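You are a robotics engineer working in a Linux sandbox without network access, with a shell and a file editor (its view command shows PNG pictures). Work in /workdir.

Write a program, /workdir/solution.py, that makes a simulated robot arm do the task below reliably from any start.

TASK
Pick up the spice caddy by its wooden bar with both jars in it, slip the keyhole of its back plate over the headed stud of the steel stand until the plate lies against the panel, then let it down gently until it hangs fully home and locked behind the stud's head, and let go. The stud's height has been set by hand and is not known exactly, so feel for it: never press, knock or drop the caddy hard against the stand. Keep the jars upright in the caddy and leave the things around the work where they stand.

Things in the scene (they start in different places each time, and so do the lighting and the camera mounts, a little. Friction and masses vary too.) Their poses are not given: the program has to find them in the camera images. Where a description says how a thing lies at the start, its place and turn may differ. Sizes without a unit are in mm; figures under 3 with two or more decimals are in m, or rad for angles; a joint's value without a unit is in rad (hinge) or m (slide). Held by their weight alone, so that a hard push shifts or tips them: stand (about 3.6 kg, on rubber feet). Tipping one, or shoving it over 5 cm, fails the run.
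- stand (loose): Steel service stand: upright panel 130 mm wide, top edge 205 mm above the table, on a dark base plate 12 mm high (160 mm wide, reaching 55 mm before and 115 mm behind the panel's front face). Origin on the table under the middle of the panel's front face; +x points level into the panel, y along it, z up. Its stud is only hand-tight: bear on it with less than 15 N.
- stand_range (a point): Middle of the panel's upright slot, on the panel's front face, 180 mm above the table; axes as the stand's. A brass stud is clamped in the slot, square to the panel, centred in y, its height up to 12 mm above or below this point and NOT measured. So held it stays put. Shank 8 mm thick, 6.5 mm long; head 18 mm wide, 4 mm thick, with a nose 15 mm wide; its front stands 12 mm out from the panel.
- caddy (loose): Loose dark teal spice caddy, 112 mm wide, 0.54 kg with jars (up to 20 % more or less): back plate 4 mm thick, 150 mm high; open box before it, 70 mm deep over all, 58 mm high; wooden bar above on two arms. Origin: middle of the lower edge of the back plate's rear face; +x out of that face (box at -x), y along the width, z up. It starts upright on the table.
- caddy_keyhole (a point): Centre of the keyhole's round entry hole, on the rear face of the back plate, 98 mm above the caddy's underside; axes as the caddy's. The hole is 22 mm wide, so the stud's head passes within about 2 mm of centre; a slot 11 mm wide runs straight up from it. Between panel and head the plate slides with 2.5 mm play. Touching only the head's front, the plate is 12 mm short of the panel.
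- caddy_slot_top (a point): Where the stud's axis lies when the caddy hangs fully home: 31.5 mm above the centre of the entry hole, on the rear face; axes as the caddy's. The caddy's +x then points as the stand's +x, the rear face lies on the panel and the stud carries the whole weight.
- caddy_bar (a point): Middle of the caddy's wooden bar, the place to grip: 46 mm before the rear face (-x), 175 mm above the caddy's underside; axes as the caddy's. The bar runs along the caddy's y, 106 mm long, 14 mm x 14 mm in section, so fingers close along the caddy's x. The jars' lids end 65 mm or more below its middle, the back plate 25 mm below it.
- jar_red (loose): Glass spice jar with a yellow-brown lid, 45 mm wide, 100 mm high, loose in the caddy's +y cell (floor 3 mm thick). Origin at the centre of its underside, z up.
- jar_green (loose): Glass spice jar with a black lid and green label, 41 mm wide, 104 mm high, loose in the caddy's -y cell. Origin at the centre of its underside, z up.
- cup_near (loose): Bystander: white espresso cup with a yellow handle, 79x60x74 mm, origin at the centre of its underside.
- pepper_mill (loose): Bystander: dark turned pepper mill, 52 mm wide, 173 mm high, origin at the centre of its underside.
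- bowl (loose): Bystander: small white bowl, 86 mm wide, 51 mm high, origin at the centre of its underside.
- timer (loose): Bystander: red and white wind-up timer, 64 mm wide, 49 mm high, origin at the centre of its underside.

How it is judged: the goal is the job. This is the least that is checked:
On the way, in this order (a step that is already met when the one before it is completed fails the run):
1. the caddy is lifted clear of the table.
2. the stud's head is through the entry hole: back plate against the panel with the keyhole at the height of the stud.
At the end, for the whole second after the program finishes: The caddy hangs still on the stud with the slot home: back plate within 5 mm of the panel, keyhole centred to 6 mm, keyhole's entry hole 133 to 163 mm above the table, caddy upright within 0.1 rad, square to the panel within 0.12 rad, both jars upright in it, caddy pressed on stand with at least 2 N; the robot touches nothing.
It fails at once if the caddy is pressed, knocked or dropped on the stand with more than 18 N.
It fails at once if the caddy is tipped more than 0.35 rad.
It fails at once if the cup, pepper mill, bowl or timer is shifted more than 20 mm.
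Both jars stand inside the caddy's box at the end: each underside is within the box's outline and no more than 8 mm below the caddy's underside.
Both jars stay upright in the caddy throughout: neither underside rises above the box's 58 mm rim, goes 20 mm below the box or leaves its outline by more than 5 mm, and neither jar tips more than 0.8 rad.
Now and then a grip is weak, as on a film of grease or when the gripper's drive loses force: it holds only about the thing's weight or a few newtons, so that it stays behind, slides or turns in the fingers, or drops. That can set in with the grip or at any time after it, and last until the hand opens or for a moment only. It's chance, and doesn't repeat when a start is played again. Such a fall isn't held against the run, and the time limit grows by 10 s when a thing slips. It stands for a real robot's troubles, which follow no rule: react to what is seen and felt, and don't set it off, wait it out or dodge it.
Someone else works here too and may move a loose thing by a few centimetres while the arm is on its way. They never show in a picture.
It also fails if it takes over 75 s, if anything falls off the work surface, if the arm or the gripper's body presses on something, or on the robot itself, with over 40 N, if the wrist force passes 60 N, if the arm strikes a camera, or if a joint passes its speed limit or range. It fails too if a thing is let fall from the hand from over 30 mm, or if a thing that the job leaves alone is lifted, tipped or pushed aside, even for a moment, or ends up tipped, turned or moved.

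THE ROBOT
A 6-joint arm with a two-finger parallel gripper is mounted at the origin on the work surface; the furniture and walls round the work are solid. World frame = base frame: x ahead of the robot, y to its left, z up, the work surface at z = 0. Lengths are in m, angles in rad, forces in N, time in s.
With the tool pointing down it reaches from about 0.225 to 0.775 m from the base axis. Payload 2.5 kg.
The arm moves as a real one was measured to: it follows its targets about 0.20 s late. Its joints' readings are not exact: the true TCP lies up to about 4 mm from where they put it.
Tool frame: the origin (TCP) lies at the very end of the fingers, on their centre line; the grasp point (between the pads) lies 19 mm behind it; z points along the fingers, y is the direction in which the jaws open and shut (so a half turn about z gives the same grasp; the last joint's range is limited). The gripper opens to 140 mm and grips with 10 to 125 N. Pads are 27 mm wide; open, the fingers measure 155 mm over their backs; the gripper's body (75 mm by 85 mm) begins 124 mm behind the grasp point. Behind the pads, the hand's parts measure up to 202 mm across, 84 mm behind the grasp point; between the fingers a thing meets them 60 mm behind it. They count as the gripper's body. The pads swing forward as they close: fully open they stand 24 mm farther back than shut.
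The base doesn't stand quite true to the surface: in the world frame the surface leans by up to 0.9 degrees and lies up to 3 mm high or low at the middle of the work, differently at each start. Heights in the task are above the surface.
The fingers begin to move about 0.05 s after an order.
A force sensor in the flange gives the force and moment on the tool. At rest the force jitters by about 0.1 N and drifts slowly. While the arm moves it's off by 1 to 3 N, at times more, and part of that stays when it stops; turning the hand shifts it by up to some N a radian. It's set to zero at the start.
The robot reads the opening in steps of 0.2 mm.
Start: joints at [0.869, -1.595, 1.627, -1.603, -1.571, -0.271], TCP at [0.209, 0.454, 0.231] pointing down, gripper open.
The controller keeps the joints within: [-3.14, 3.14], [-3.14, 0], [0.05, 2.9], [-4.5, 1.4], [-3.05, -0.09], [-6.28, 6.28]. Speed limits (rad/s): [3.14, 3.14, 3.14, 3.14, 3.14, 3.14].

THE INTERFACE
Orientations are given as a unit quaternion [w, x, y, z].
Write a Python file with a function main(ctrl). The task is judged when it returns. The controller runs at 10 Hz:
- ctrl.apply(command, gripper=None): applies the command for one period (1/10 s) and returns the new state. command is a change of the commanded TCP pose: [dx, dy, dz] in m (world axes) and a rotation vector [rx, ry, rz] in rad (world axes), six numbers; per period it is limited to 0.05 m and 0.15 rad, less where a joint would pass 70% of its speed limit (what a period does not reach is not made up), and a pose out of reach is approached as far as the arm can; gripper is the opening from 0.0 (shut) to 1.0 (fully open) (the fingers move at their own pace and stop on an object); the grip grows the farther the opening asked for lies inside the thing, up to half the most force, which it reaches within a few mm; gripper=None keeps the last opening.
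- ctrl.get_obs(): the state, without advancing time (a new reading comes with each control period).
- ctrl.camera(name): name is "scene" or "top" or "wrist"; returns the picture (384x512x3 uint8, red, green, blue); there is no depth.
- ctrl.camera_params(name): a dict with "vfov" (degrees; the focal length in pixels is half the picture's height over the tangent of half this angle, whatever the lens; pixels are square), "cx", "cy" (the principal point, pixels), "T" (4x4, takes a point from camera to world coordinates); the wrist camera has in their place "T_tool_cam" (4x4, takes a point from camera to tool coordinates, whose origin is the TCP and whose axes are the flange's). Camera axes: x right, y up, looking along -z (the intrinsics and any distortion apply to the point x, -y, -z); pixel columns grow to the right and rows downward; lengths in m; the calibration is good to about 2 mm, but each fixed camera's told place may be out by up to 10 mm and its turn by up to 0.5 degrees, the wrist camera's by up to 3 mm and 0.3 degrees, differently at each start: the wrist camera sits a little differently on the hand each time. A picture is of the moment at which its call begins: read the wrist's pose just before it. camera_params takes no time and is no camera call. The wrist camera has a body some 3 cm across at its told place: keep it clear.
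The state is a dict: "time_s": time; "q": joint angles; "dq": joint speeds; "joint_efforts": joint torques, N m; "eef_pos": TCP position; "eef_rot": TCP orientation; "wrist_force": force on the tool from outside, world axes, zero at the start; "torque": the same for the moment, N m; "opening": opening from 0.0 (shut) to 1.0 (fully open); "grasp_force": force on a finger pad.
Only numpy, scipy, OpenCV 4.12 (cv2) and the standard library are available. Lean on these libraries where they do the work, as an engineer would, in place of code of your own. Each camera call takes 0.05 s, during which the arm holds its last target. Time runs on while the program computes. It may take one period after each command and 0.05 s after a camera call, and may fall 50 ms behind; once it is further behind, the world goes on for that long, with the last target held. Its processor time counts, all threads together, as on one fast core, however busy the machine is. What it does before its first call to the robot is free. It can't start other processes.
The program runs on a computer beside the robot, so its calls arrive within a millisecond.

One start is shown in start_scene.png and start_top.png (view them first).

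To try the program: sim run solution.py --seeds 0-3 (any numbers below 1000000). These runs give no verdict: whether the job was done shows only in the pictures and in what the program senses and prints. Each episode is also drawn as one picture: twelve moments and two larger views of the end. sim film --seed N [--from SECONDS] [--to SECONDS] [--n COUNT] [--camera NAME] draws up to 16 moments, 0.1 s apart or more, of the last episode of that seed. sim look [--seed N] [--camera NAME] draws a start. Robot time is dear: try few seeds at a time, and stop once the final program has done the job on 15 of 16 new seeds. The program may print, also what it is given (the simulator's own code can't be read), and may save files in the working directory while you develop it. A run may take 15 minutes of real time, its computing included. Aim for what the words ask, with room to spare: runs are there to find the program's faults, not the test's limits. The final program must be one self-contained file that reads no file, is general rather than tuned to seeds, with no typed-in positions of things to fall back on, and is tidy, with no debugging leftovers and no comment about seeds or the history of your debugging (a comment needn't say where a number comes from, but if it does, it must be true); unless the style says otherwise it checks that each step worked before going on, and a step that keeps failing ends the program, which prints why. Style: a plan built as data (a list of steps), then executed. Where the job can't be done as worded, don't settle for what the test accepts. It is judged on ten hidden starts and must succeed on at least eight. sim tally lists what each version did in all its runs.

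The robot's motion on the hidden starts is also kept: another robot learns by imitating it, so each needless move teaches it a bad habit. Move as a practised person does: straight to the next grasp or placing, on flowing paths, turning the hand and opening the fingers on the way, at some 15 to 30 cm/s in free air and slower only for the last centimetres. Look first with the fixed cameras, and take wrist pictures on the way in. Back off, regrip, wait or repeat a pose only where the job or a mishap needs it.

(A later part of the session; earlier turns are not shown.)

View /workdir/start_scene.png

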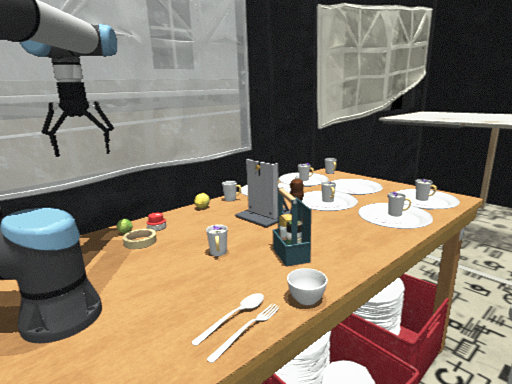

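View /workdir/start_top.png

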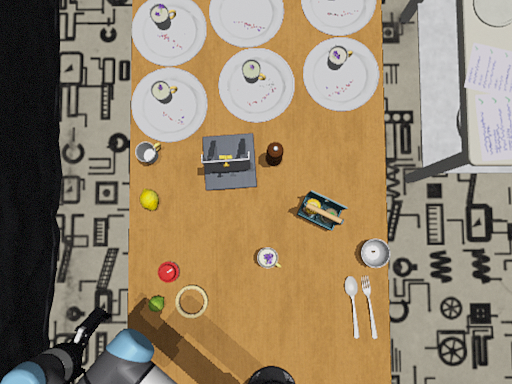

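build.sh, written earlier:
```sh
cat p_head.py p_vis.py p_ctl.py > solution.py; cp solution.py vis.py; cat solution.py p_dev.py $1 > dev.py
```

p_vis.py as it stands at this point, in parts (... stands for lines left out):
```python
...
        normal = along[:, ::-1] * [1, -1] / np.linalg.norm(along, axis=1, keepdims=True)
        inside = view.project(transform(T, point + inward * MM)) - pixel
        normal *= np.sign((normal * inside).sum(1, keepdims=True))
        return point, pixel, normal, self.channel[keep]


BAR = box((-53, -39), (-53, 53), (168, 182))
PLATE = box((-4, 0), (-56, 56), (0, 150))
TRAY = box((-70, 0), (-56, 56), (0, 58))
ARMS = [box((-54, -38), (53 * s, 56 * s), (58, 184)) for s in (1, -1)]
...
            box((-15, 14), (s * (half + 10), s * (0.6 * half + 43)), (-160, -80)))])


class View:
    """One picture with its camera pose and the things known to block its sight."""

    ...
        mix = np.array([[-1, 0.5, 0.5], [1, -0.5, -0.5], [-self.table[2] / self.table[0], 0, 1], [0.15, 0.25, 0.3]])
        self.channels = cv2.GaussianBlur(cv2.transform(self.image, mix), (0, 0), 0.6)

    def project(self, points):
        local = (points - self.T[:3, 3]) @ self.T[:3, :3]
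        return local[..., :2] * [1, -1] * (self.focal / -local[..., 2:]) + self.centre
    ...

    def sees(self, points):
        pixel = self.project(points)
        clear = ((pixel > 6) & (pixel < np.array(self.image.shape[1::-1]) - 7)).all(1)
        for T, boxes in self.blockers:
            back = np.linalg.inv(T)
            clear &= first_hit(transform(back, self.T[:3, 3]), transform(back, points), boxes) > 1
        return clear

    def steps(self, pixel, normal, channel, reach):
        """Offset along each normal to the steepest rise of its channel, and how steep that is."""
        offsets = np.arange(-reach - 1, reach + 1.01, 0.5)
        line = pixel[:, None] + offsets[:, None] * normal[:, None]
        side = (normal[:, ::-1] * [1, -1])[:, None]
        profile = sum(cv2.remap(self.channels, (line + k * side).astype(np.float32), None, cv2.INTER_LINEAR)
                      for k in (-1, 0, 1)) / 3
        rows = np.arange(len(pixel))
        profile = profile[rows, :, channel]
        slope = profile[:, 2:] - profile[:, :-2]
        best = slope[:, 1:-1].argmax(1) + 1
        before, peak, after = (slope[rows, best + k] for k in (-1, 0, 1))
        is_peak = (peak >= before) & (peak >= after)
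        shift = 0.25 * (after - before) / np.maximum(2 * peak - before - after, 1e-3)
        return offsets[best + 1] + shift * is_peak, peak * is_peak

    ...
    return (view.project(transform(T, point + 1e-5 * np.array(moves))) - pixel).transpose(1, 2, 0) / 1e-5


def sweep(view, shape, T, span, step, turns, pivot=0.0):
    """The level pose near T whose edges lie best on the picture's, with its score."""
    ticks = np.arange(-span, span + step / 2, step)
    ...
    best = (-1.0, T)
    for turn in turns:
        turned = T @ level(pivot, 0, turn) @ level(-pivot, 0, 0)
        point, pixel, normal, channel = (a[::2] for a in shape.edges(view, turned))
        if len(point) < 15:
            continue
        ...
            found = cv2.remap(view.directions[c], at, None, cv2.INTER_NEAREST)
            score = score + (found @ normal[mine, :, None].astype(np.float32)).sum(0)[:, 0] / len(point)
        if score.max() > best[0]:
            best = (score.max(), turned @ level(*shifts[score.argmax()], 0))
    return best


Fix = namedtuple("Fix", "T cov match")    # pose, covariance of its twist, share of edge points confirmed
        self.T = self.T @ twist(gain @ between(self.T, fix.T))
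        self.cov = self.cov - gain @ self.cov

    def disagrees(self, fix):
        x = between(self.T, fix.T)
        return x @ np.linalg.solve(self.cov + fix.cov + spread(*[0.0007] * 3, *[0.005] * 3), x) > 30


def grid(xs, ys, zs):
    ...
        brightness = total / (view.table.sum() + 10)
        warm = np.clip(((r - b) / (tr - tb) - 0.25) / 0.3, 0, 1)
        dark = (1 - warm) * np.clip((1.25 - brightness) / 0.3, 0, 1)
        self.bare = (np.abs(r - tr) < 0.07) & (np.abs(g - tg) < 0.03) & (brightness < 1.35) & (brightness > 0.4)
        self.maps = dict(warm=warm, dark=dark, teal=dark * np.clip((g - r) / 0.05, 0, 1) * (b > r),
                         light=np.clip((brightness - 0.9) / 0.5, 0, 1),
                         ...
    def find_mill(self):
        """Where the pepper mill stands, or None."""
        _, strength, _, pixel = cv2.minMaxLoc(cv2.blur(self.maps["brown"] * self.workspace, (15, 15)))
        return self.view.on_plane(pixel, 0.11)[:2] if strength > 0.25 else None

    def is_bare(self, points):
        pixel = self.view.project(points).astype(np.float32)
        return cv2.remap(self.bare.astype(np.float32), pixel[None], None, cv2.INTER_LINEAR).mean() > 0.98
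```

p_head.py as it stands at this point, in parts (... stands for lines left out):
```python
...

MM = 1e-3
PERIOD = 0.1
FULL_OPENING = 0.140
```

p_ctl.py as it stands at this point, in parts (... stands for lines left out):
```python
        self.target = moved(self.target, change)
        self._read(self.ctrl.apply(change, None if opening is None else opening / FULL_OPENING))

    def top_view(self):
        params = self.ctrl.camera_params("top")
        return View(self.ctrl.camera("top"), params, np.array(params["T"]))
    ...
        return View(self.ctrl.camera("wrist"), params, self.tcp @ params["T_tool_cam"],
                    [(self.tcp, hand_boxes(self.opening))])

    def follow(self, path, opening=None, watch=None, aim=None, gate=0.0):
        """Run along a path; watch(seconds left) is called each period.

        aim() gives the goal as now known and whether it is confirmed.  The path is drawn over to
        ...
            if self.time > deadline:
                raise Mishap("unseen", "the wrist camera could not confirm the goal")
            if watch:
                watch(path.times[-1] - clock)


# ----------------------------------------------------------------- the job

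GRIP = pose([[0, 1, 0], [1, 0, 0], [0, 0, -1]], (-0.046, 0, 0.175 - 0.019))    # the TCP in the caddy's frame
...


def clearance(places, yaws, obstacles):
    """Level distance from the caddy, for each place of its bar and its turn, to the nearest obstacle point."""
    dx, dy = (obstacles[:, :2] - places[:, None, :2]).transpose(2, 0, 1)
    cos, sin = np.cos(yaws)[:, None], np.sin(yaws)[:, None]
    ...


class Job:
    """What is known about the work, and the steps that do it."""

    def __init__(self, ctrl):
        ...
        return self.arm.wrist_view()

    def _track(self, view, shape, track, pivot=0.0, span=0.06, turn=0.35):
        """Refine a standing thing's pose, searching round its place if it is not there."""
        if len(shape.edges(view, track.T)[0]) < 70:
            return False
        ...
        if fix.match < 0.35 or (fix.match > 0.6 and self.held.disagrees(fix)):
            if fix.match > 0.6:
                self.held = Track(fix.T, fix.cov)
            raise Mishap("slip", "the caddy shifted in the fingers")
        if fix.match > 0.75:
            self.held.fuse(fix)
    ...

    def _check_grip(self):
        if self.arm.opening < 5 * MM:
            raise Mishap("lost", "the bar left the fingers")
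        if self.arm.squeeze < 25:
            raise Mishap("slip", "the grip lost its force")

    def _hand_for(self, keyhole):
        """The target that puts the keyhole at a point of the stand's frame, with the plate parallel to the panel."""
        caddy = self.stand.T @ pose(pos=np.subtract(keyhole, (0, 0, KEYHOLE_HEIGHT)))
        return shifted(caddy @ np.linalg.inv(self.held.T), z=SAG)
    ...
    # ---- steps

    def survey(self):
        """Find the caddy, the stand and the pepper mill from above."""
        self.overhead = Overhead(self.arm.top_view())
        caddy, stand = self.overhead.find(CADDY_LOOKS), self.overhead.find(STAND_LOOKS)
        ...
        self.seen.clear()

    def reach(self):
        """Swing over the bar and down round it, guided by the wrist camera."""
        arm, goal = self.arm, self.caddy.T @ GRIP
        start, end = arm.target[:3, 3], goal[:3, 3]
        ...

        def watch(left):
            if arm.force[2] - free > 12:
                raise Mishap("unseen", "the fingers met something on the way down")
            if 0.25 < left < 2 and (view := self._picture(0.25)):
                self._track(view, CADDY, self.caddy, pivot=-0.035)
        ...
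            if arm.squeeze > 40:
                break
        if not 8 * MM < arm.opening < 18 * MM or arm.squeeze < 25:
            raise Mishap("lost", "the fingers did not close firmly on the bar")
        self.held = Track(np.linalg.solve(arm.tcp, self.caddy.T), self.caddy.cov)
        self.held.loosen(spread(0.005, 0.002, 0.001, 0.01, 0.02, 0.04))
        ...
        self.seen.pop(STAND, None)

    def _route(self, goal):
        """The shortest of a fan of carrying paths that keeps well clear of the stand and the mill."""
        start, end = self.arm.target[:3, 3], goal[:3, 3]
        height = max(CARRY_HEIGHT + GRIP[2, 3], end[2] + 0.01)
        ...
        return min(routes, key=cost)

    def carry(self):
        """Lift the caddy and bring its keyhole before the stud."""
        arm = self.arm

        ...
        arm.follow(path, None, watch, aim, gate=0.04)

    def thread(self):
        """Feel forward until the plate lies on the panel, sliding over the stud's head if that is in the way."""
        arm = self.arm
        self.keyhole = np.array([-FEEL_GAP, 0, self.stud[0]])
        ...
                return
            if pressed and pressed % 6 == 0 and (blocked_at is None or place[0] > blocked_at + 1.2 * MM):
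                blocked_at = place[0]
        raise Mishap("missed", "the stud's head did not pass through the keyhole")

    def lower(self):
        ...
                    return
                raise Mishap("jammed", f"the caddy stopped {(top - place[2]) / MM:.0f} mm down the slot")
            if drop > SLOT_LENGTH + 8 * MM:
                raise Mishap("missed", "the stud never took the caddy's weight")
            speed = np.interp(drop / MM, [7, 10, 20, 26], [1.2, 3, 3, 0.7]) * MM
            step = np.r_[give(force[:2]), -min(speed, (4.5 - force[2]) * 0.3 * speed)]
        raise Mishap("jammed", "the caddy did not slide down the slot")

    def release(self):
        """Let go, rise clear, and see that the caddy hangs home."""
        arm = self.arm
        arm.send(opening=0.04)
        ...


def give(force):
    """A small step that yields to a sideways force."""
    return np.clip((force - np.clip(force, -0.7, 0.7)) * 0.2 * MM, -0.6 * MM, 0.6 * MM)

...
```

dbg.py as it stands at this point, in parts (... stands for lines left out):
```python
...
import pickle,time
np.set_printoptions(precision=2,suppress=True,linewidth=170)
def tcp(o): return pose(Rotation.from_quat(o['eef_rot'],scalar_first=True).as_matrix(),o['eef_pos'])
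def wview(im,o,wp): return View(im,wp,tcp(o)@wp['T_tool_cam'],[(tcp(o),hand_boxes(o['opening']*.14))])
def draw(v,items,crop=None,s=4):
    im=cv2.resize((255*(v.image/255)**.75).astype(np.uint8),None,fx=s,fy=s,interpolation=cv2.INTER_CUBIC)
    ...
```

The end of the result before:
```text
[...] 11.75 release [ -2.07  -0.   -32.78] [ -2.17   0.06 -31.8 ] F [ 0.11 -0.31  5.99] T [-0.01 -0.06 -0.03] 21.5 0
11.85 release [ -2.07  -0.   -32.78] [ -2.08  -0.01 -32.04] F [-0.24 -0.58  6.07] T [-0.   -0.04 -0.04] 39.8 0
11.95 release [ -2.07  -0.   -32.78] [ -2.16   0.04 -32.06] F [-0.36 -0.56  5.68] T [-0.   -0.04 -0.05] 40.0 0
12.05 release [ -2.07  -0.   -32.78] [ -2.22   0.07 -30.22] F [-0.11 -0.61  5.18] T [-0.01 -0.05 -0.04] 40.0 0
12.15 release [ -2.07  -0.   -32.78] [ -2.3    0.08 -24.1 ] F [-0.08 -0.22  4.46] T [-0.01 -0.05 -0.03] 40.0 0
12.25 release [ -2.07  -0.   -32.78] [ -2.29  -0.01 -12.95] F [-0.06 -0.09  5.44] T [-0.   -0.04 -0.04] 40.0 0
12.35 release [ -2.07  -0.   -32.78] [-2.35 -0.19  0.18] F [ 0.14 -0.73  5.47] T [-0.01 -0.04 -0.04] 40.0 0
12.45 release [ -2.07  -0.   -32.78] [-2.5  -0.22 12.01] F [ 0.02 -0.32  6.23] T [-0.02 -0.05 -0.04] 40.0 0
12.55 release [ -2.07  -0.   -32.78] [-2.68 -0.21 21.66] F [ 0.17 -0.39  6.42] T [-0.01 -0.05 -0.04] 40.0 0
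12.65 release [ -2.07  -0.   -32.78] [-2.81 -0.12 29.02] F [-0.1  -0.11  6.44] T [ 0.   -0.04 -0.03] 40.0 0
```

```bash
cd /workdir; python3 - <<'E'
s=open('p_vis.py').read()
a=s.index("class View:");b=s.index("    def project(self")
s=s[:a]+'''class Camera:
    """A camera at a pose, with the things known to block its sight."""

    def __init__(self, params, T, blockers=()):
        self.params, self.T, self.blockers = params, np.array(T), list(blockers)
        self.focal = PICTURE[1] / 2 / np.tan(np.radians(params["vfov"]) / 2)
        self.centre = np.array([params["cx"], params["cy"]])

'''+s[b:]
s=s.replace("np.array(self.image.shape[1::-1]) - 7","np.array(PICTURE) - 7")
s=s.replace('''        return clear

    def steps''','''        return clear


class View(Camera):
    """A camera with the picture it took."""

    def __init__(self, camera, image):
        super().__init__(camera.params, camera.T, camera.blockers)
        self.image = image.astype(np.float32)
        sample = self.image[::6, ::6].reshape(-1, 3)
        warmth = sample[:, 0] / (sample[:, 2] + 10)
        self.table = np.median(sample[warmth >= min(1.3, np.percentile(warmth, 90))], axis=0)
        mix = np.array([[-1, 0.5, 0.5], [1, -0.5, -0.5], [-self.table[2] / self.table[0], 0, 1], [0.15, 0.25, 0.3]])
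        self.channels = cv2.GaussianBlur(cv2.transform(self.image, mix), (0, 0), 0.6)

    def steps''')
a=s.index("    def is_bare")
s=s[:a]+'''    def mark_bare(self, points):
        cv2.fillPoly(self.bare, [cv2.convexHull(self.view.project(points).round().astype(np.int32))], 1)

    def is_bare(self, points):
        pixel = self.view.project(points).astype(np.float32)
        return cv2.remap(self.bare, pixel[None], None, cv2.INTER_LINEAR).mean() > 0.98
'''
s=s.replace("self.bare = (np.abs(r - tr) < 0.07) & (np.abs(g - tg) < 0.03) & (brightness < 1.35) & (brightness > 0.4)","self.bare = np.float32((np.abs(r - tr) < 0.07) & (np.abs(g - tg) < 0.03) & (np.abs(brightness - 0.87) < 0.48))")
s=s.replace("if strength > 0.25 else","if strength > 0.1 else")
open('p_vis.py','w').write(s)

h=open('p_head.py').read().replace("FULL_OPENING = 0.140\n","FULL_OPENING = 0.140\nPICTURE = (512, 384)\n");open('p_head.py','w').write(h)

s=open('p_ctl.py').read()
a=s.index("    def top_view");b=s.index("    def follow")
s=s[:a]+'''    def wrist_camera(self):
        params = self.ctrl.camera_params("wrist")
        return Camera(params, self.tcp @ params["T_tool_cam"], [(self.tcp, hand_boxes(self.opening))])

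    def wrist_view(self):
        return View(self.wrist_camera(), self.ctrl.camera("wrist"))

    def top_view(self):
        params = self.ctrl.camera_params("top")
        return View(Camera(params, params["T"]), self.ctrl.camera("top"))

    def go(self, goal, via=(), speed=0.25, opening=None, watch=None):
        points = rounded([self.target[:3, 3], *via, goal[:3, 3]], [0.05] * len(via))
        self.follow(Path(self.target, points, goal, speed), opening, watch)

'''+s[b:]
s=s.replace("watch(seconds left) is called each period.","watch(seconds left) is called each period and may end the run by returning True.")
s=s.replace('''            if watch:
                watch(path.times[-1] - clock)
''','''            if watch and watch(path.times[-1] - clock):
                return
''')
s=s[:s.index("# ----------------------------------------------------------------- the job")]
open('p_mot.py','w').write(s)
E
cat > p_job.py <<'E'
# ----------------------------------------------------------------- the job

GRIP = pose([[0, 1, 0], [1, 0, 0], [0, 0, -1]], (-0.046, 0, 0.175 - 0.019))    # the TCP in the caddy's frame
KEYHOLE = np.array([0, 0, 0.098])
SLOT_LENGTH = 0.0315
OPEN = 0.060                # clears the bar, and keeps the fingers off the back plate
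TRAVEL_HEIGHT = 0.285       # of the empty fingers' tips: well above the stand
CARRY_HEIGHT = 0.105        # of the caddy's underside: above cup, bowl and timer
CARRY_TURN = (0.15, 0.8)    # the part of the carrying path over which the hand turns
VIEW_GAP = 0.110            # plate to panel, where the caddy swings in line with the stud
FEEL_GAP = 0.018            # plate to panel, where the arm starts to feel its way
SAG = 0.5 * MM              # of the arm under the caddy's weight
STIFFNESS = 5 / MM          # of arm and grip against a push on the back plate, N/m
PRESS = 2.5                 # N, with which the plate feels for the stud and the panel
# Where the keyhole is slid (y, z in mm from where the stud was seen) while the plate rests on the stud's head.
SEARCH = [(0, 5), (0, -5), (4, -5), (4, 5), (-4, 5), (-4, -5), (0, -8), (0, -14), (0, 14)]
UNKNOWN_STUD = (STUD_RANGE.mean(), 0.01 ** 2)
CADDY_HULL = np.vstack([frame(-76, 6, 62, [0, 58]), frame(-60, 6, 62, [185])])
FOOTPRINT = grid(np.linspace(-95, 25, 13), np.linspace(-80, 80, 17), [0])
STAND_UPRIGHTS = np.vstack([grid([-12], [0], [0]), frame(0, 90, 65, [0])])
STAND_BASE = frame(-55, 115, 80, [0])


def clearance(places, yaws, obstacles):
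    """Level distance from the caddy, for each place of its bar and its turn, to the nearest obstacle point."""
    dx, dy = (obstacles[:, :2] - places[:, None, :2]).transpose(2, 0, 1)
    cos, sin = np.cos(yaws)[..., None], np.sin(yaws)[..., None]
    ahead = np.abs(cos * dx + sin * dy - 0.011) - 0.035
    aside = np.abs(cos * dy - sin * dx) - 0.056
    return (np.hypot(ahead.clip(0), aside.clip(0)) + np.maximum(ahead, aside).clip(None, 0)).min(1)


def give(force):
    """A small step that yields to a sideways force."""
    return np.clip((force - np.clip(force, -0.8, 0.8)) * 0.12 * MM, -0.5 * MM, 0.5 * MM)


class Job:
    """What is known about the work, and the steps that do it."""

    def __init__(self, ctrl):
        self.arm = Arm(ctrl)
        self.home = self.arm.tcp
        self.overhead = self.mill = None
        self.caddy = self.stand = None      # Tracks in the world
        self.held = None                    # Track of the caddy in the tool frame
        self.table = None                   # a pose on the table top: the caddy's when first gripped
        self.stud = UNKNOWN_STUD            # height on the panel, and its variance
        self.seen = {}                      # shape -> the TCP's pose at its last wrist fix
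        self.last_picture = -np.inf
        self.free_force = None              # the wrist force with the caddy hanging free before the stud
        self.keyhole = None                 # where the keyhole is sent, in the stand's frame

    # ---- seeing

    def _picture(self, interval=0.0):
        """A wrist view, unless the last one is more recent than the interval."""
        if self.arm.time - self.last_picture < interval - 0.01:
            return None
        self.last_picture = self.arm.time
        return self.arm.wrist_view()

    def _track(self, view, shape, track, span=0.06, turn=0.35):
        """Refine a standing thing's pose, searching round its place if it is not there."""
        if not shape.in_sight(view, track.T):
            return False
        fix = fit(view, shape, track.T, track.T, LOOSE) if shape in self.seen else None
        if fix is None or fix.match < 0.65 or track.disagrees(fix):
            upright = level(*track.T[:2, 3], yaw_of(track.T), track.T[2, 3])
            T = sweep(view, shape, upright, span, turn)
            found = fit(view, shape, T, T, ON_TABLE)
            if found.match < 0.8:
                found = fit(view, shape, found.T, found.T, LOOSE, (7, 4, 3, 2))
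            fix = found if fix is None or found.match > fix.match else fix
            if fix.match < 0.65:
                self.seen.pop(shape, None)
                return False
        if shape in self.seen:
            track.loosen(spread(*[0.0001 + 0.004 * extent(apart(self.seen[shape], self.arm.tcp))] * 6))
        if shape not in self.seen or track.disagrees(fix):
            track.T, track.cov = fix.T, fix.cov
        else:
            track.fuse(fix)
        self.seen[shape] = self.arm.tcp
        return True

    def _track_stud(self, view):
        sighting = sight_stud(view, self.stand.T)
        if sighting is not None and abs(sighting[0][0]) < 2 * MM:
            height, variance = self.stud
            gain = variance / (variance + sighting[1][1, 1])
            self.stud = (height + gain * (sighting[0][1] - height), variance * (1 - gain))

    def _has_slipped(self, view, refine=True):
        """Whether the caddy has shifted in the fingers; its pose in the hand is brought up to date."""
        T = self.arm.tcp @ self.held.T
        fix = fit(view, CADDY, T, T, LOOSE, (4, 2))
        if fix.match < 0.6:
            starts = [T @ pose(pos=(0, 0, 0.17)) @ twist([0, 0, -0.17 - down, 0, 0, 0]) for down in (0.005, 0.015)]
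            starts += [T @ twist([0, 0, 0.17, roll, 0, 0]) @ pose(pos=(0, 0, -0.17)) for roll in (-0.12, 0.12)]
            fix = max([fix] + [fit(view, CADDY, S, S, LOOSE, (8, 4, 2)) for S in starts], key=lambda f: f.match)
        view.blockers.append((fix.T, CADDY.boxes))
        fix = fix._replace(T=np.linalg.solve(self.arm.tcp, fix.T))
        self.held.loosen(spread(*[0.0001] * 3, *[0.0007] * 3))
        if fix.match >= 0.6 and self.held.disagrees(fix, slack=2):
            self.held = Track(fix.T, fix.cov)
            return True
        if refine and fix.match > 0.75:
            self.held.fuse(fix)
        return fix.match < 0.3

    def _obstacles(self):
        """Points on the outlines of the things that reach up to the carried caddy."""
        points = transform(self.stand.T, STAND_UPRIGHTS)[:, :2]
        if self.mill is None:
            return points
        angles = np.linspace(0, 2 * np.pi, 8, endpoint=False)
        return np.vstack([points, self.mill + 0.026 * np.c_[np.cos(angles), np.sin(angles)]])

    # ---- feeling

    def _check_grip(self, firm=True):
        self.caddy = Track(self.arm.tcp @ self.held.T, LOOSE)
        if self.arm.opening < 5 * MM:
            raise Mishap("lost", "the bar left the fingers")
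        if firm and self.arm.squeeze < 25:
            raise Mishap("slip", "the grip lost its force")

    def _hand_for(self, keyhole):
        """The target that puts the keyhole at a point of the stand's frame, with the plate parallel to the panel."""
        return shifted(self.stand.T @ pose(pos=keyhole - KEYHOLE) @ np.linalg.inv(self.held.T), z=SAG)

    def _place(self):
        """Where the keyhole is, in the stand's frame."""
        return transform(np.linalg.solve(self.stand.T, self.arm.tcp @ self.held.T), KEYHOLE)

    def _feel(self, step, firm=True):
        """Move the caddy by a step and return the contact force, both in the stand's axes."""
        axes = self.stand.T[:3, :3]
        self.keyhole = self.keyhole + step
        self.arm.send(shifted(self.arm.target, *axes @ step))
        self._check_grip(firm)
        return (self.arm.force - self.free_force) @ axes

    # ---- the steps of the job

    def survey(self):
        """Find the caddy, the stand and the pepper mill from above."""
        self.overhead = Overhead(self.arm.top_view())
        caddy, stand = self.overhead.find(CADDY_LOOKS), self.overhead.find(STAND_LOOKS)
        if caddy is None or stand is None:
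            raise Mishap("unseen", f"the {'caddy' if caddy is None else 'stand'} is not upright in the top picture")
        self.caddy, self.stand = Track(caddy, ON_TABLE), Track(stand, ON_TABLE)
        self.mill = self.overhead.find_mill()
        self.overhead.mark_bare(transform(caddy, CADDY_HULL))
        self.seen.clear()

    def reach(self):
        """Swing over the bar and down round it, guided by the wrist camera."""
        arm, goal = self.arm, self.caddy.T @ GRIP
        start, end = arm.target[:3, 3], goal[:3, 3]
        off = between(goal, arm.target)
        if np.linalg.norm(off[:2]) > 0.15:
            corners = [np.r_[(0.7 * start + 0.3 * end)[:2], TRAVEL_HEIGHT], np.r_[end[:2], TRAVEL_HEIGHT]]
            radii = [0.1, 0.07]
        elif abs(off[0]) < 0.03 and abs(off[1]) < 0.012 and abs(off[5]) < 0.2:
            corners, radii = [], []
        else:
            height = max(start[2], end[2] + 0.07)
            corners, radii = [np.r_[start[:2], height], np.r_[end[:2], height]], [0.025, 0.025]
        forces = [arm.force[2]]

        def watch(left):
            forces.append(arm.force[2])
            if forces[-1] - min(forces[-4:]) > 10:
                raise Mishap("lost", "the fingers met something on the way down")
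            if 0.25 < left < 2 and CADDY.in_sight(arm.wrist_camera(), self.caddy.T) and (view := self._picture(0.25)):
                self._track(view, CADDY, self.caddy)

        path = Path(arm.target, rounded([start, *corners, end], radii), goal, 0.30, turn=(0, 0.7))
        arm.follow(path, OPEN, watch, lambda: (self.caddy.T @ GRIP, CADDY in self.seen), gate=0.045 if corners else 0)

    def grip(self):
        """Close on the bar."""
        arm = self.arm
        for _ in range(5):
            if extent(apart(arm.tcp, arm.target)) < 6 * MM:
                break
            arm.send()
        for _ in range(6):
            arm.send(opening=0.0)
            if arm.squeeze > 40:
                break
        if not 8 * MM < arm.opening < 18 * MM or arm.squeeze < 25:
            raise Mishap("lost", "the fingers did not close firmly on the bar")
        self.held = Track(np.linalg.solve(arm.tcp, self.caddy.T), self.caddy.cov)
        self.held.loosen(spread(0.005, 0.002, 0.001, 0.01, 0.02, 0.04))
        if self.table is None:
            self.table = self.caddy.T

    def _route(self, goal):
        """The shortest of a fan of carrying paths that keeps well clear of the stand and the mill."""
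        start, end = self.arm.target[:3, 3], goal[:3, 3]
        height = max(CARRY_HEIGHT + GRIP[2, 3], end[2] + 0.01)
        back = -np.r_[self.stand.T[:2, 0], 0]
        gap, aside = self._place()[:2]
        under_stud = -0.025 < gap < 0.01 and abs(aside) < 0.08
        rise = [start, start + 0.02 * back + (0, 0, 0.005)] if under_stud else [start]
        lifted = np.r_[rise[-1][:2], height]
        entry = np.r_[(end + (VIEW_GAP - FEEL_GAP) * back)[:2], height]
        vias = [lifted + share * (entry - lifted) + way * back
                for share in (0.0, 0.25, 0.5, 0.75) for way in (0.03, 0.06, 0.10, 0.15, 0.20)]
        routes = [rounded([*rise, lifted, *via, entry, end], [0.01] * under_stud + [0.06] + [0.08] * len(via) + [0.045])
                  for via in [[]] + [[via] for via in vias if np.linalg.norm(via[:2]) > 0.28]]
        yaw, turn, obstacles = yaw_of(self.caddy.T), apart(self.arm.target, goal)[5], self._obstacles()

        def cost(points):
            room = clearance(points, yaw + turn * turned_share(len(points), CARRY_TURN), obstacles)
            from_start, to_end = (np.linalg.norm((points - p)[:, :2], axis=1) for p in (start, end))
            wanted = np.minimum(room[0] + 0.3 * from_start, room[-1] + 0.5 * to_end).clip(None, 0.06)
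            return np.linalg.norm(np.diff(points, axis=0), axis=1).sum() + 8 * (wanted - room).max()

        return min(routes, key=cost)

    def carry(self):
        """Lift the caddy and bring its keyhole before the stud."""
        arm = self.arm
        self.seen.pop(STAND, None)

        def aim():
            return self._hand_for(np.array([-FEEL_GAP, 0, self.stud[0]])), STAND in self.seen

        def watch(left):
            self._check_grip()
            if left > 0.15 and (view := self._picture(0.15 if 0.4 < left < 1.3 else 0.35)):
                if self._has_slipped(view):
                    raise Mishap("slip", "the caddy shifted in the fingers")
                if self._track(view, STAND, self.stand):
                    self._track_stud(view)

        goal = aim()[0]
        path = Path(arm.target, self._route(goal), goal, 0.25, CARRY_TURN, end_speed=0.01, accel=0.5)
        arm.follow(path, None, watch, aim, gate=0.04)

    def thread(self):
        """Feel forward until the plate lies on the panel, sliding over the stud's head if that is in the way."""
        self.keyhole = np.array([-FEEL_GAP, 0, self.stud[0]])
        self.free_force = self.arm.force
        for _ in range(3):
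            self.free_force = (self.free_force + self.arm.force) / 2
            force = self._feel(np.array([0.8 * MM, 0, 0]))
        search = [self.keyhole[1:] + np.array(spot) * MM for spot in SEARCH]
        on_head, pressed = None, 0
        for _ in range(220):
            press, depth = -force[0], self._place()[0]
            pressed = pressed + 1 if press > 0.6 * PRESS else 0
            if pressed and depth > -3 * MM:
                return
            if np.linalg.norm(force) > 10 or depth > 6 * MM:
                break
            if (view := self._picture(0.6)) and self._has_slipped(view, refine=False):
                raise Mishap("slip", "the caddy shifted in the fingers")
            if on_head is not None and depth > on_head + 1.2 * MM:
                on_head, pressed = None, 0
            elif on_head is None and pressed >= 7:
                on_head = depth
            ahead = min(0.8 * MM, depth + (PRESS + 2 - press) / STIFFNESS + 1.5 * MM * (press < 1.2) - self.keyhole[0])
            step = np.r_[ahead, give(force[1:])]
            if on_head is not None:
                if not search:
                    break
                way = search[0] - self.keyhole[1:]
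                step[1:] = way * 0.8 * MM / max(np.linalg.norm(way), 0.8 * MM)
                if np.linalg.norm(way) <= 0.8 * MM:
                    search.pop(0)
            force = self._feel(step)
        raise Mishap("missed", "the stud's head did not pass through the keyhole")

    def lower(self):
        """Let the caddy down along the panel until the stud takes its weight."""
        home = self.stud[0] - SLOT_LENGTH
        step = np.array([self._place()[0] - self.keyhole[0] - 0.2 * MM, 0, 0])
        for _ in range(70):
            force = self._feel(step, firm=False)
            if force[2] > 3:
                if self._place()[2] > home + 5 * MM:
                    self._has_slipped(self._picture(), refine=False)
                if self._place()[2] > home + 5 * MM:
                    raise Mishap("jammed", f"the caddy stopped {(self._place()[2] - home) / MM:.0f} mm short of home")
                return
            left = self.keyhole[2] - home
            if left < -8 * MM:
                raise Mishap("missed", "the stud never took the caddy's weight")
            speed = np.interp(left / MM, [4, 10, 21, 24], [0.7, 3, 3, 1.2]) * MM
            step = np.r_[give(force[:2]), -speed * min(1, 0.3 * (4.5 - force[2]))]
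        raise Mishap("jammed", "the caddy did not slide down the slot")

    def release(self):
        """Let go, rise clear, and see that the caddy hangs home."""
        self.arm.send(opening=0.045)
        self.arm.send()
        self.arm.go(shifted(self.arm.target, z=0.075))
        hung = self.stand.T @ pose(pos=(0, 0, self.stud[0] - SLOT_LENGTH) - KEYHOLE)
        fix = fit(self._picture(), CADDY, hung, hung, LOOSE)
        off = between(hung, fix.T)
        if fix.match < 0.45 or np.abs(off[:3]).max() > 6 * MM or np.abs(off[3:]).max() > 0.08:
            raise Mishap("lost", "the caddy is not seen hanging home")

    # ---- the steps that follow a mishap

    def unhook(self):
        """Raise the keyhole to the stud again."""
        for _ in range(40):
            rise = self.stud[0] - self.keyhole[2]
            if rise <= 0:
                return
            if self._feel(np.array([0, 0, min(rise, 1.2 * MM)]), firm=False)[2] < -4:
                return

    def draw_back(self):
        """Draw the plate straight back off the stud."""
        while self.keyhole[0] > -FEEL_GAP:
            speed = 1.0 if self.keyhole[0] > -8 * MM else 2.5
            if self._feel(np.array([-speed * MM, 0, 0]), firm=False)[0] > 3:
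                raise Mishap("hooked", "the plate is behind the stud's head")
        self.stud = (self.stud[0], UNKNOWN_STUD[1])

    def _resting_place(self):
        """The nearest pose on bare table that the caddy can be carried straight to."""
        here = np.linalg.solve(self.table, self.caddy.T)
        below = self.table @ level(*here[:2, 3], yaw_of(here))
        if here[2, 3] < 0.05 and np.linalg.norm(here[:2, 3]) < 0.015:
            return below
        yaw, start, obstacles = yaw_of(below), self.arm.target[:3, 3], self._obstacles()
        low = np.vstack([obstacles, transform(self.stand.T, STAND_BASE)[:, :2]])
        for shift in sorted(grid(np.arange(-200, 201, 20), np.arange(-200, 201, 20), [0]), key=np.linalg.norm):
            spot = below @ pose(pos=shift)
            end = (spot @ GRIP)[:3, 3]
            if (0.3 < np.linalg.norm(end[:2]) < 0.72 and clearance(end[None], yaw, low)[0] > 0.03
                    and self.overhead.is_bare(transform(spot, FOOTPRINT))):
                room = clearance(np.linspace(start, end, 12), yaw, obstacles)
                if room.min() > min(room[0] - MM, 0.025):
                    return spot
        raise Mishap("crowded", "there is no bare place to set the caddy down")

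    def set_down(self):
        """Stand the caddy on the table, to grip it afresh."""
        arm, spot = self.arm, self._resting_place()
        hanging = arm.force[2]

        def landed(_=None):
            self._check_grip(firm=False)
            return arm.force[2] - hanging > 4 and self.caddy.T[2, 3] - spot[2, 3] < 0.035

        goal = shifted(spot @ np.linalg.inv(self.held.T), z=0.01)
        if arm.target[2, 3] > goal[2, 3]:
            far = np.linalg.norm(apart(arm.target, goal)[:2]) > 0.02
            above = np.r_[goal[:2, 3], max(arm.target[2, 3], goal[2, 3] + CARRY_HEIGHT - 0.02)]
            arm.go(goal, [above] if far else [], 0.2, watch=landed)
        while not landed() and arm.tcp[2, 3] > goal[2, 3] - 0.015:
            arm.send(shifted(arm.target, z=-1.5 * MM))
        arm.send(arm.tcp, OPEN)

    def find_again(self):
        """Open the hand and find the caddy below it."""
        arm = self.arm
        arm.send(arm.tcp, OPEN)
        for _ in range(3):
            arm.send()
        self.seen.pop(CADDY, None)
        height = 0.0 if self.table is None else self.table[2, 3]
        self.caddy = Track(level(*self.caddy.T[:2, 3], yaw_of(self.caddy.T), height), ON_TABLE)
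        if not self._track(self._picture(), CADDY, self.caddy, span=0.09, turn=0.6):
            raise Mishap("unseen", "the caddy is not upright below the hand")

    def step_aside(self):
        """Take the arm out of the top camera's way."""
        start, end = self.arm.target[:3, 3], self.home[:3, 3]
        if np.linalg.norm(end - start) < 0.1:
            self.arm.send()
        else:
            self.arm.go(shifted(self.home, z=TRAVEL_HEIGHT - end[2]), [np.r_[start[:2], TRAVEL_HEIGHT]], 0.3, OPEN)


# ---------------------------------------------------------------- the plan

Step = namedtuple("Step", "name action then mishaps")

PLAN = [
    Step("survey", Job.survey, "reach", {"unseen": "step aside"}),
    Step("reach", Job.reach, "grip", {"unseen": "step aside", "lost": "find again"}),
    Step("grip", Job.grip, "carry", {"lost": "find again"}),
    Step("carry", Job.carry, "thread", {"slip": "set down", "lost": "find again", "unseen": "carry"}),
    Step("thread", Job.thread, "lower", {"slip": "back off to regrip", "lost": "release", "missed": "back off"}),
    Step("lower", Job.lower, "release", {"lost": "release", "jammed": "unhook", "missed": "unhook"}),
    Step("release", Job.release, None, {"lost": "find again"}),

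    Step("unhook", Job.unhook, "back off", {"lost": "release"}),
    Step("back off", Job.draw_back, "carry", {"hooked": "lower", "lost": "release"}),
    Step("back off to regrip", Job.draw_back, "set down", {"hooked": "lower", "lost": "release"}),
    Step("set down", Job.set_down, "find again", {"lost": "find again", "crowded": "carry"}),
    Step("find again", Job.find_again, "reach", {"unseen": "step aside"}),
    Step("step aside", Job.step_aside, "survey", {}),
]
TRIES = 4


def main(ctrl):
    job, steps, failures = Job(ctrl), {step.name: step for step in PLAN}, Counter()
    step = PLAN[0]
    while step:
        try:
            step.action(job)
            step = steps.get(step.then)
        except Mishap as mishap:
            print(f"{job.arm.time:.1f} s, {step.name}: {mishap}")
            failures[step.name] += 1
            if failures[step.name] >= TRIES or mishap.kind not in step.mishaps:
                print(f"Giving up: '{step.name}' keeps failing.")
                return
            step = steps[step.mishaps[mishap.kind]]
    print(f"{job.arm.time:.1f} s: the caddy hangs home on the stud.")
E
python3 - <<'E'
s=open('p_vis.py').read()
s=s.replace('''        return point, pixel, normal, self.channel[keep]
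''','''        return point, pixel, normal, self.channel[keep]

    def in_sight(self, camera, T):
        return len(self.edges(camera, T)[0]) >= 70
''')
a=s.index("def sweep(");b=s.index("        point, pixel, normal, channel = (a[::2]")
s=s[:a]+'''def sweep(view, shape, T, span, turn):
    """The pose, within a level shift and a turn of T, whose edges lie best on the picture's."""
    ticks = np.arange(-span, span + MM, 4 * MM)
    shifts = np.array(np.meshgrid(ticks, ticks), np.float32).reshape(2, -1).T
    middle = shape.boxes[..., 0].mean()
    best = (-1.0, T)
    for angle in np.linspace(-turn, turn, 2 * round(turn / 0.09) + 1):
        turned = T @ level(middle, 0, angle) @ level(-middle, 0, 0)
'''+s[b:]
s=s.replace('''turned @ level(*shifts[score.argmax()], 0))
    return best
''','''turned @ level(*shifts[score.argmax()], 0))
    return best[1]
''')
s=s.replace('''    def disagrees(self, fix):
        x = between(self.T, fix.T)
        return x @ np.linalg.solve(self.cov + fix.cov + spread(*[0.0007] * 3, *[0.005] * 3), x) > 30
''','''    def disagrees(self, fix, slack=1):
        x = between(self.T, fix.T)
        return x @ np.linalg.solve(self.cov + fix.cov + slack * spread(*[0.0007] * 3, *[0.005] * 3), x) > 30
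''')
open('p_vis.py','w').write(s)
s=open('dbg.py').read().replace("View(im,wp,tcp(o)@wp['T_tool_cam'],[(tcp(o),hand_boxes(o['opening']*.14))])","View(Camera(wp,tcp(o)@wp['T_tool_cam'],[(tcp(o),hand_boxes(o['opening']*.14))]),im)");open('dbg.py','w').write(s)
E
sed -i 's/p_ctl.py/p_mot.py p_job.py/' build.sh; sh build.sh; sim run dev.py --seeds 2-7
```

```text
seed 2: ran (5.25 s)
  peaks (forces smoothed over 0.04 s; joint_speed as a share of its limit): {'wrist_N': 7.81, 'joint_speed': 0.27}
  printed:
    Traceback (most recent call last):
      File "/workdir/dev.py", line 999, in main
        try: _main(p)
             ~~~~~^^^
      File "/workdir/dev.py", line 963, in main
        step.action(job)
        ~~~~~~~~~~~^^^^^
      File "/workdir/dev.py", line 792, in carry
        path = Path(arm.target, self._route(goal), goal, 0.25, CARRY_TURN, end_speed=0.01, accel=0.5)
                                ~~~~~~~~~~~^^^^^^
      File "/workdir/dev.py", line 763, in _route
        routes = [rounded([*rise, lifted, *via, entry, end], [0.01] * under_stud + [0.06] + [0.08] * len(via) + [0.045])
                                                             ~~~~~~~^~~~~~~~~~~~
    TypeError: can't multiply sequence by non-int of type 'numpy.bool'
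    
    data/run_216183854.pkl
seed 3: ran (4.4 s)
  peaks (forces smoothed over 0.04 s; joint_speed as a share of its limit): {'wrist_N': 5.51, 'joint_speed': 0.26}
  printed:
    Traceback (most recent call last):
      File "/workdir/dev.py", line 999, in main
        try: _main(p)
             ~~~~~^^^
      File "/workdir/dev.py", line 963, in main
        step.action(job)
        ~~~~~~~~~~~^^^^^
      File "/workdir/dev.py", line 792, in carry
        path = Path(arm.target, self._route(goal), goal, 0.25, CARRY_TURN, end_speed=0.01, accel=0.5)
                                ~~~~~~~~~~~^^^^^^
      File "/workdir/dev.py", line 763, in _route
        routes = [rounded([*rise, lifted, *via, entry, end], [0.01] * under_stud + [0.06] + [0.08] * len(via) + [0.045])
                                                             ~~~~~~~^~~~~~~~~~~~
    TypeError: can't multiply sequence by non-int of type 'numpy.bool'
    
    data/run_216175782.pkl
seed 4: ran (5.0 s)
  peaks (forces smoothed over 0.04 s; joint_speed as a share of its limit): {'wrist_N': 8.16, 'joint_speed': 0.34}
  printed:
    Traceback (most recent call last):
      File "/workdir/dev.py", line 999, in main
        try: _main(p)
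             ~~~~~^^^
      File "/workdir/dev.py", line 963, in main
        step.action(job)
        ~~~~~~~~~~~^^^^^
      File "/workdir/dev.py", line 792, in carry
        path = Path(arm.target, self._route(goal), goal, 0.25, CARRY_TURN, end_speed=0.01, accel=0.5)
                                ~~~~~~~~~~~^^^^^^
      File "/workdir/dev.py", line 763, in _route
        routes = [rounded([*rise, lifted, *via, entry, end], [0.01] * under_stud + [0.06] + [0.08] * len(via) + [0.045])
                                                             ~~~~~~~^~~~~~~~~~~~
    TypeError: can't multiply sequence by non-int of type 'numpy.bool'
    
    data/run_216178597.pkl
seed 5: ran (4.5 s)
  peaks (forces smoothed over 0.04 s; joint_speed as a share of its limit): {'wrist_N': 4.38, 'joint_speed': 0.22}
  printed:
    Traceback (most recent call last):
      File "/workdir/dev.py", line 999, in main
        try: _main(p)
             ~~~~~^^^
      File "/workdir/dev.py", line 963, in main
        step.action(job)
        ~~~~~~~~~~~^^^^^
      File "/workdir/dev.py", line 792, in carry
        path = Path(arm.target, self._route(goal), goal, 0.25, CARRY_TURN, end_speed=0.01, accel=0.5)
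                                ~~~~~~~~~~~^^^^^^
      File "/workdir/dev.py", line 763, in _route
        routes = [rounded([*rise, lifted, *via, entry, end], [0.01] * under_stud + [0.06] + [0.08] * len(via) + [0.045])
                                                             ~~~~~~~^~~~~~~~~~~~
    TypeError: can't multiply sequence by non-int of type 'numpy.bool'
    
    data/run_216178417.pkl
seed 6: ran (5.0 s)
  peaks (forces smoothed over 0.04 s; joint_speed as a share of its limit): {'wrist_N': 7.17, 'joint_speed': 0.27}
  printed:
    Traceback (most recent call last):
      File "/workdir/dev.py", line 999, in main
        try: _main(p)
             ~~~~~^^^
      File "/workdir/dev.py", line 963, in main
        step.action(job)
        ~~~~~~~~~~~^^^^^
      File "/workdir/dev.py", line 792, in carry
        path = Path(arm.target, self._route(goal), goal, 0.25, CARRY_TURN, end_speed=0.01, accel=0.5)
                                ~~~~~~~~~~~^^^^^^
      File "/workdir/dev.py", line 763, in _route
        routes = [rounded([*rise, lifted, *via, entry, end], [0.01] * under_stud + [0.06] + [0.08] * len(via) + [0.045])
                                                             ~~~~~~~^~~~~~~~~~~~
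    TypeError: can't multiply sequence by non-int of type 'numpy.bool'
    
    data/run_216201202.pkl
seed 7: ran (4.2 s)
  peaks (forces smoothed over 0.04 s; joint_speed as a share of its limit): {'wrist_N': 8.25, 'joint_speed': 0.47}
  printed:
    Traceback (most recent call last):
      File "/workdir/dev.py", line 999, in main
        try: _main(p)
             ~~~~~^^^
      File "/workdir/dev.py", line 963, in main
        step.action(job)
        ~~~~~~~~~~~^^^^^
      File "/workdir/dev.py", line 792, in carry
        path = Path(arm.target, self._route(goal), goal, 0.25, CARRY_TURN, end_speed=0.01, accel=0.5)
                                ~~~~~~~~~~~^^^^^^
      File "/workdir/dev.py", line 763, in _route
        routes = [rounded([*rise, lifted, *via, entry, end], [0.01] * under_stud + [0.06] + [0.08] * len(via) + [0.045])
                                                             ~~~~~~~^~~~~~~~~~~~
    TypeError: can't multiply sequence by non-int of type 'numpy.bool'
    
    data/run_216200267.pkl
seed 2 drawn, picture: /workdir/pics/film_22_2.png
seed 3 drawn, picture: /workdir/pics/film_22_3.png
seed 4 drawn, picture: /workdir/pics/film_22_4.png
seed 5 drawn, picture: /workdir/pics/film_22_5.png
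seed 6 drawn, picture: /workdir/pics/film_22_6.png
seed 7 drawn, picture: /workdir/pics/film_22_7.png
6 run
```

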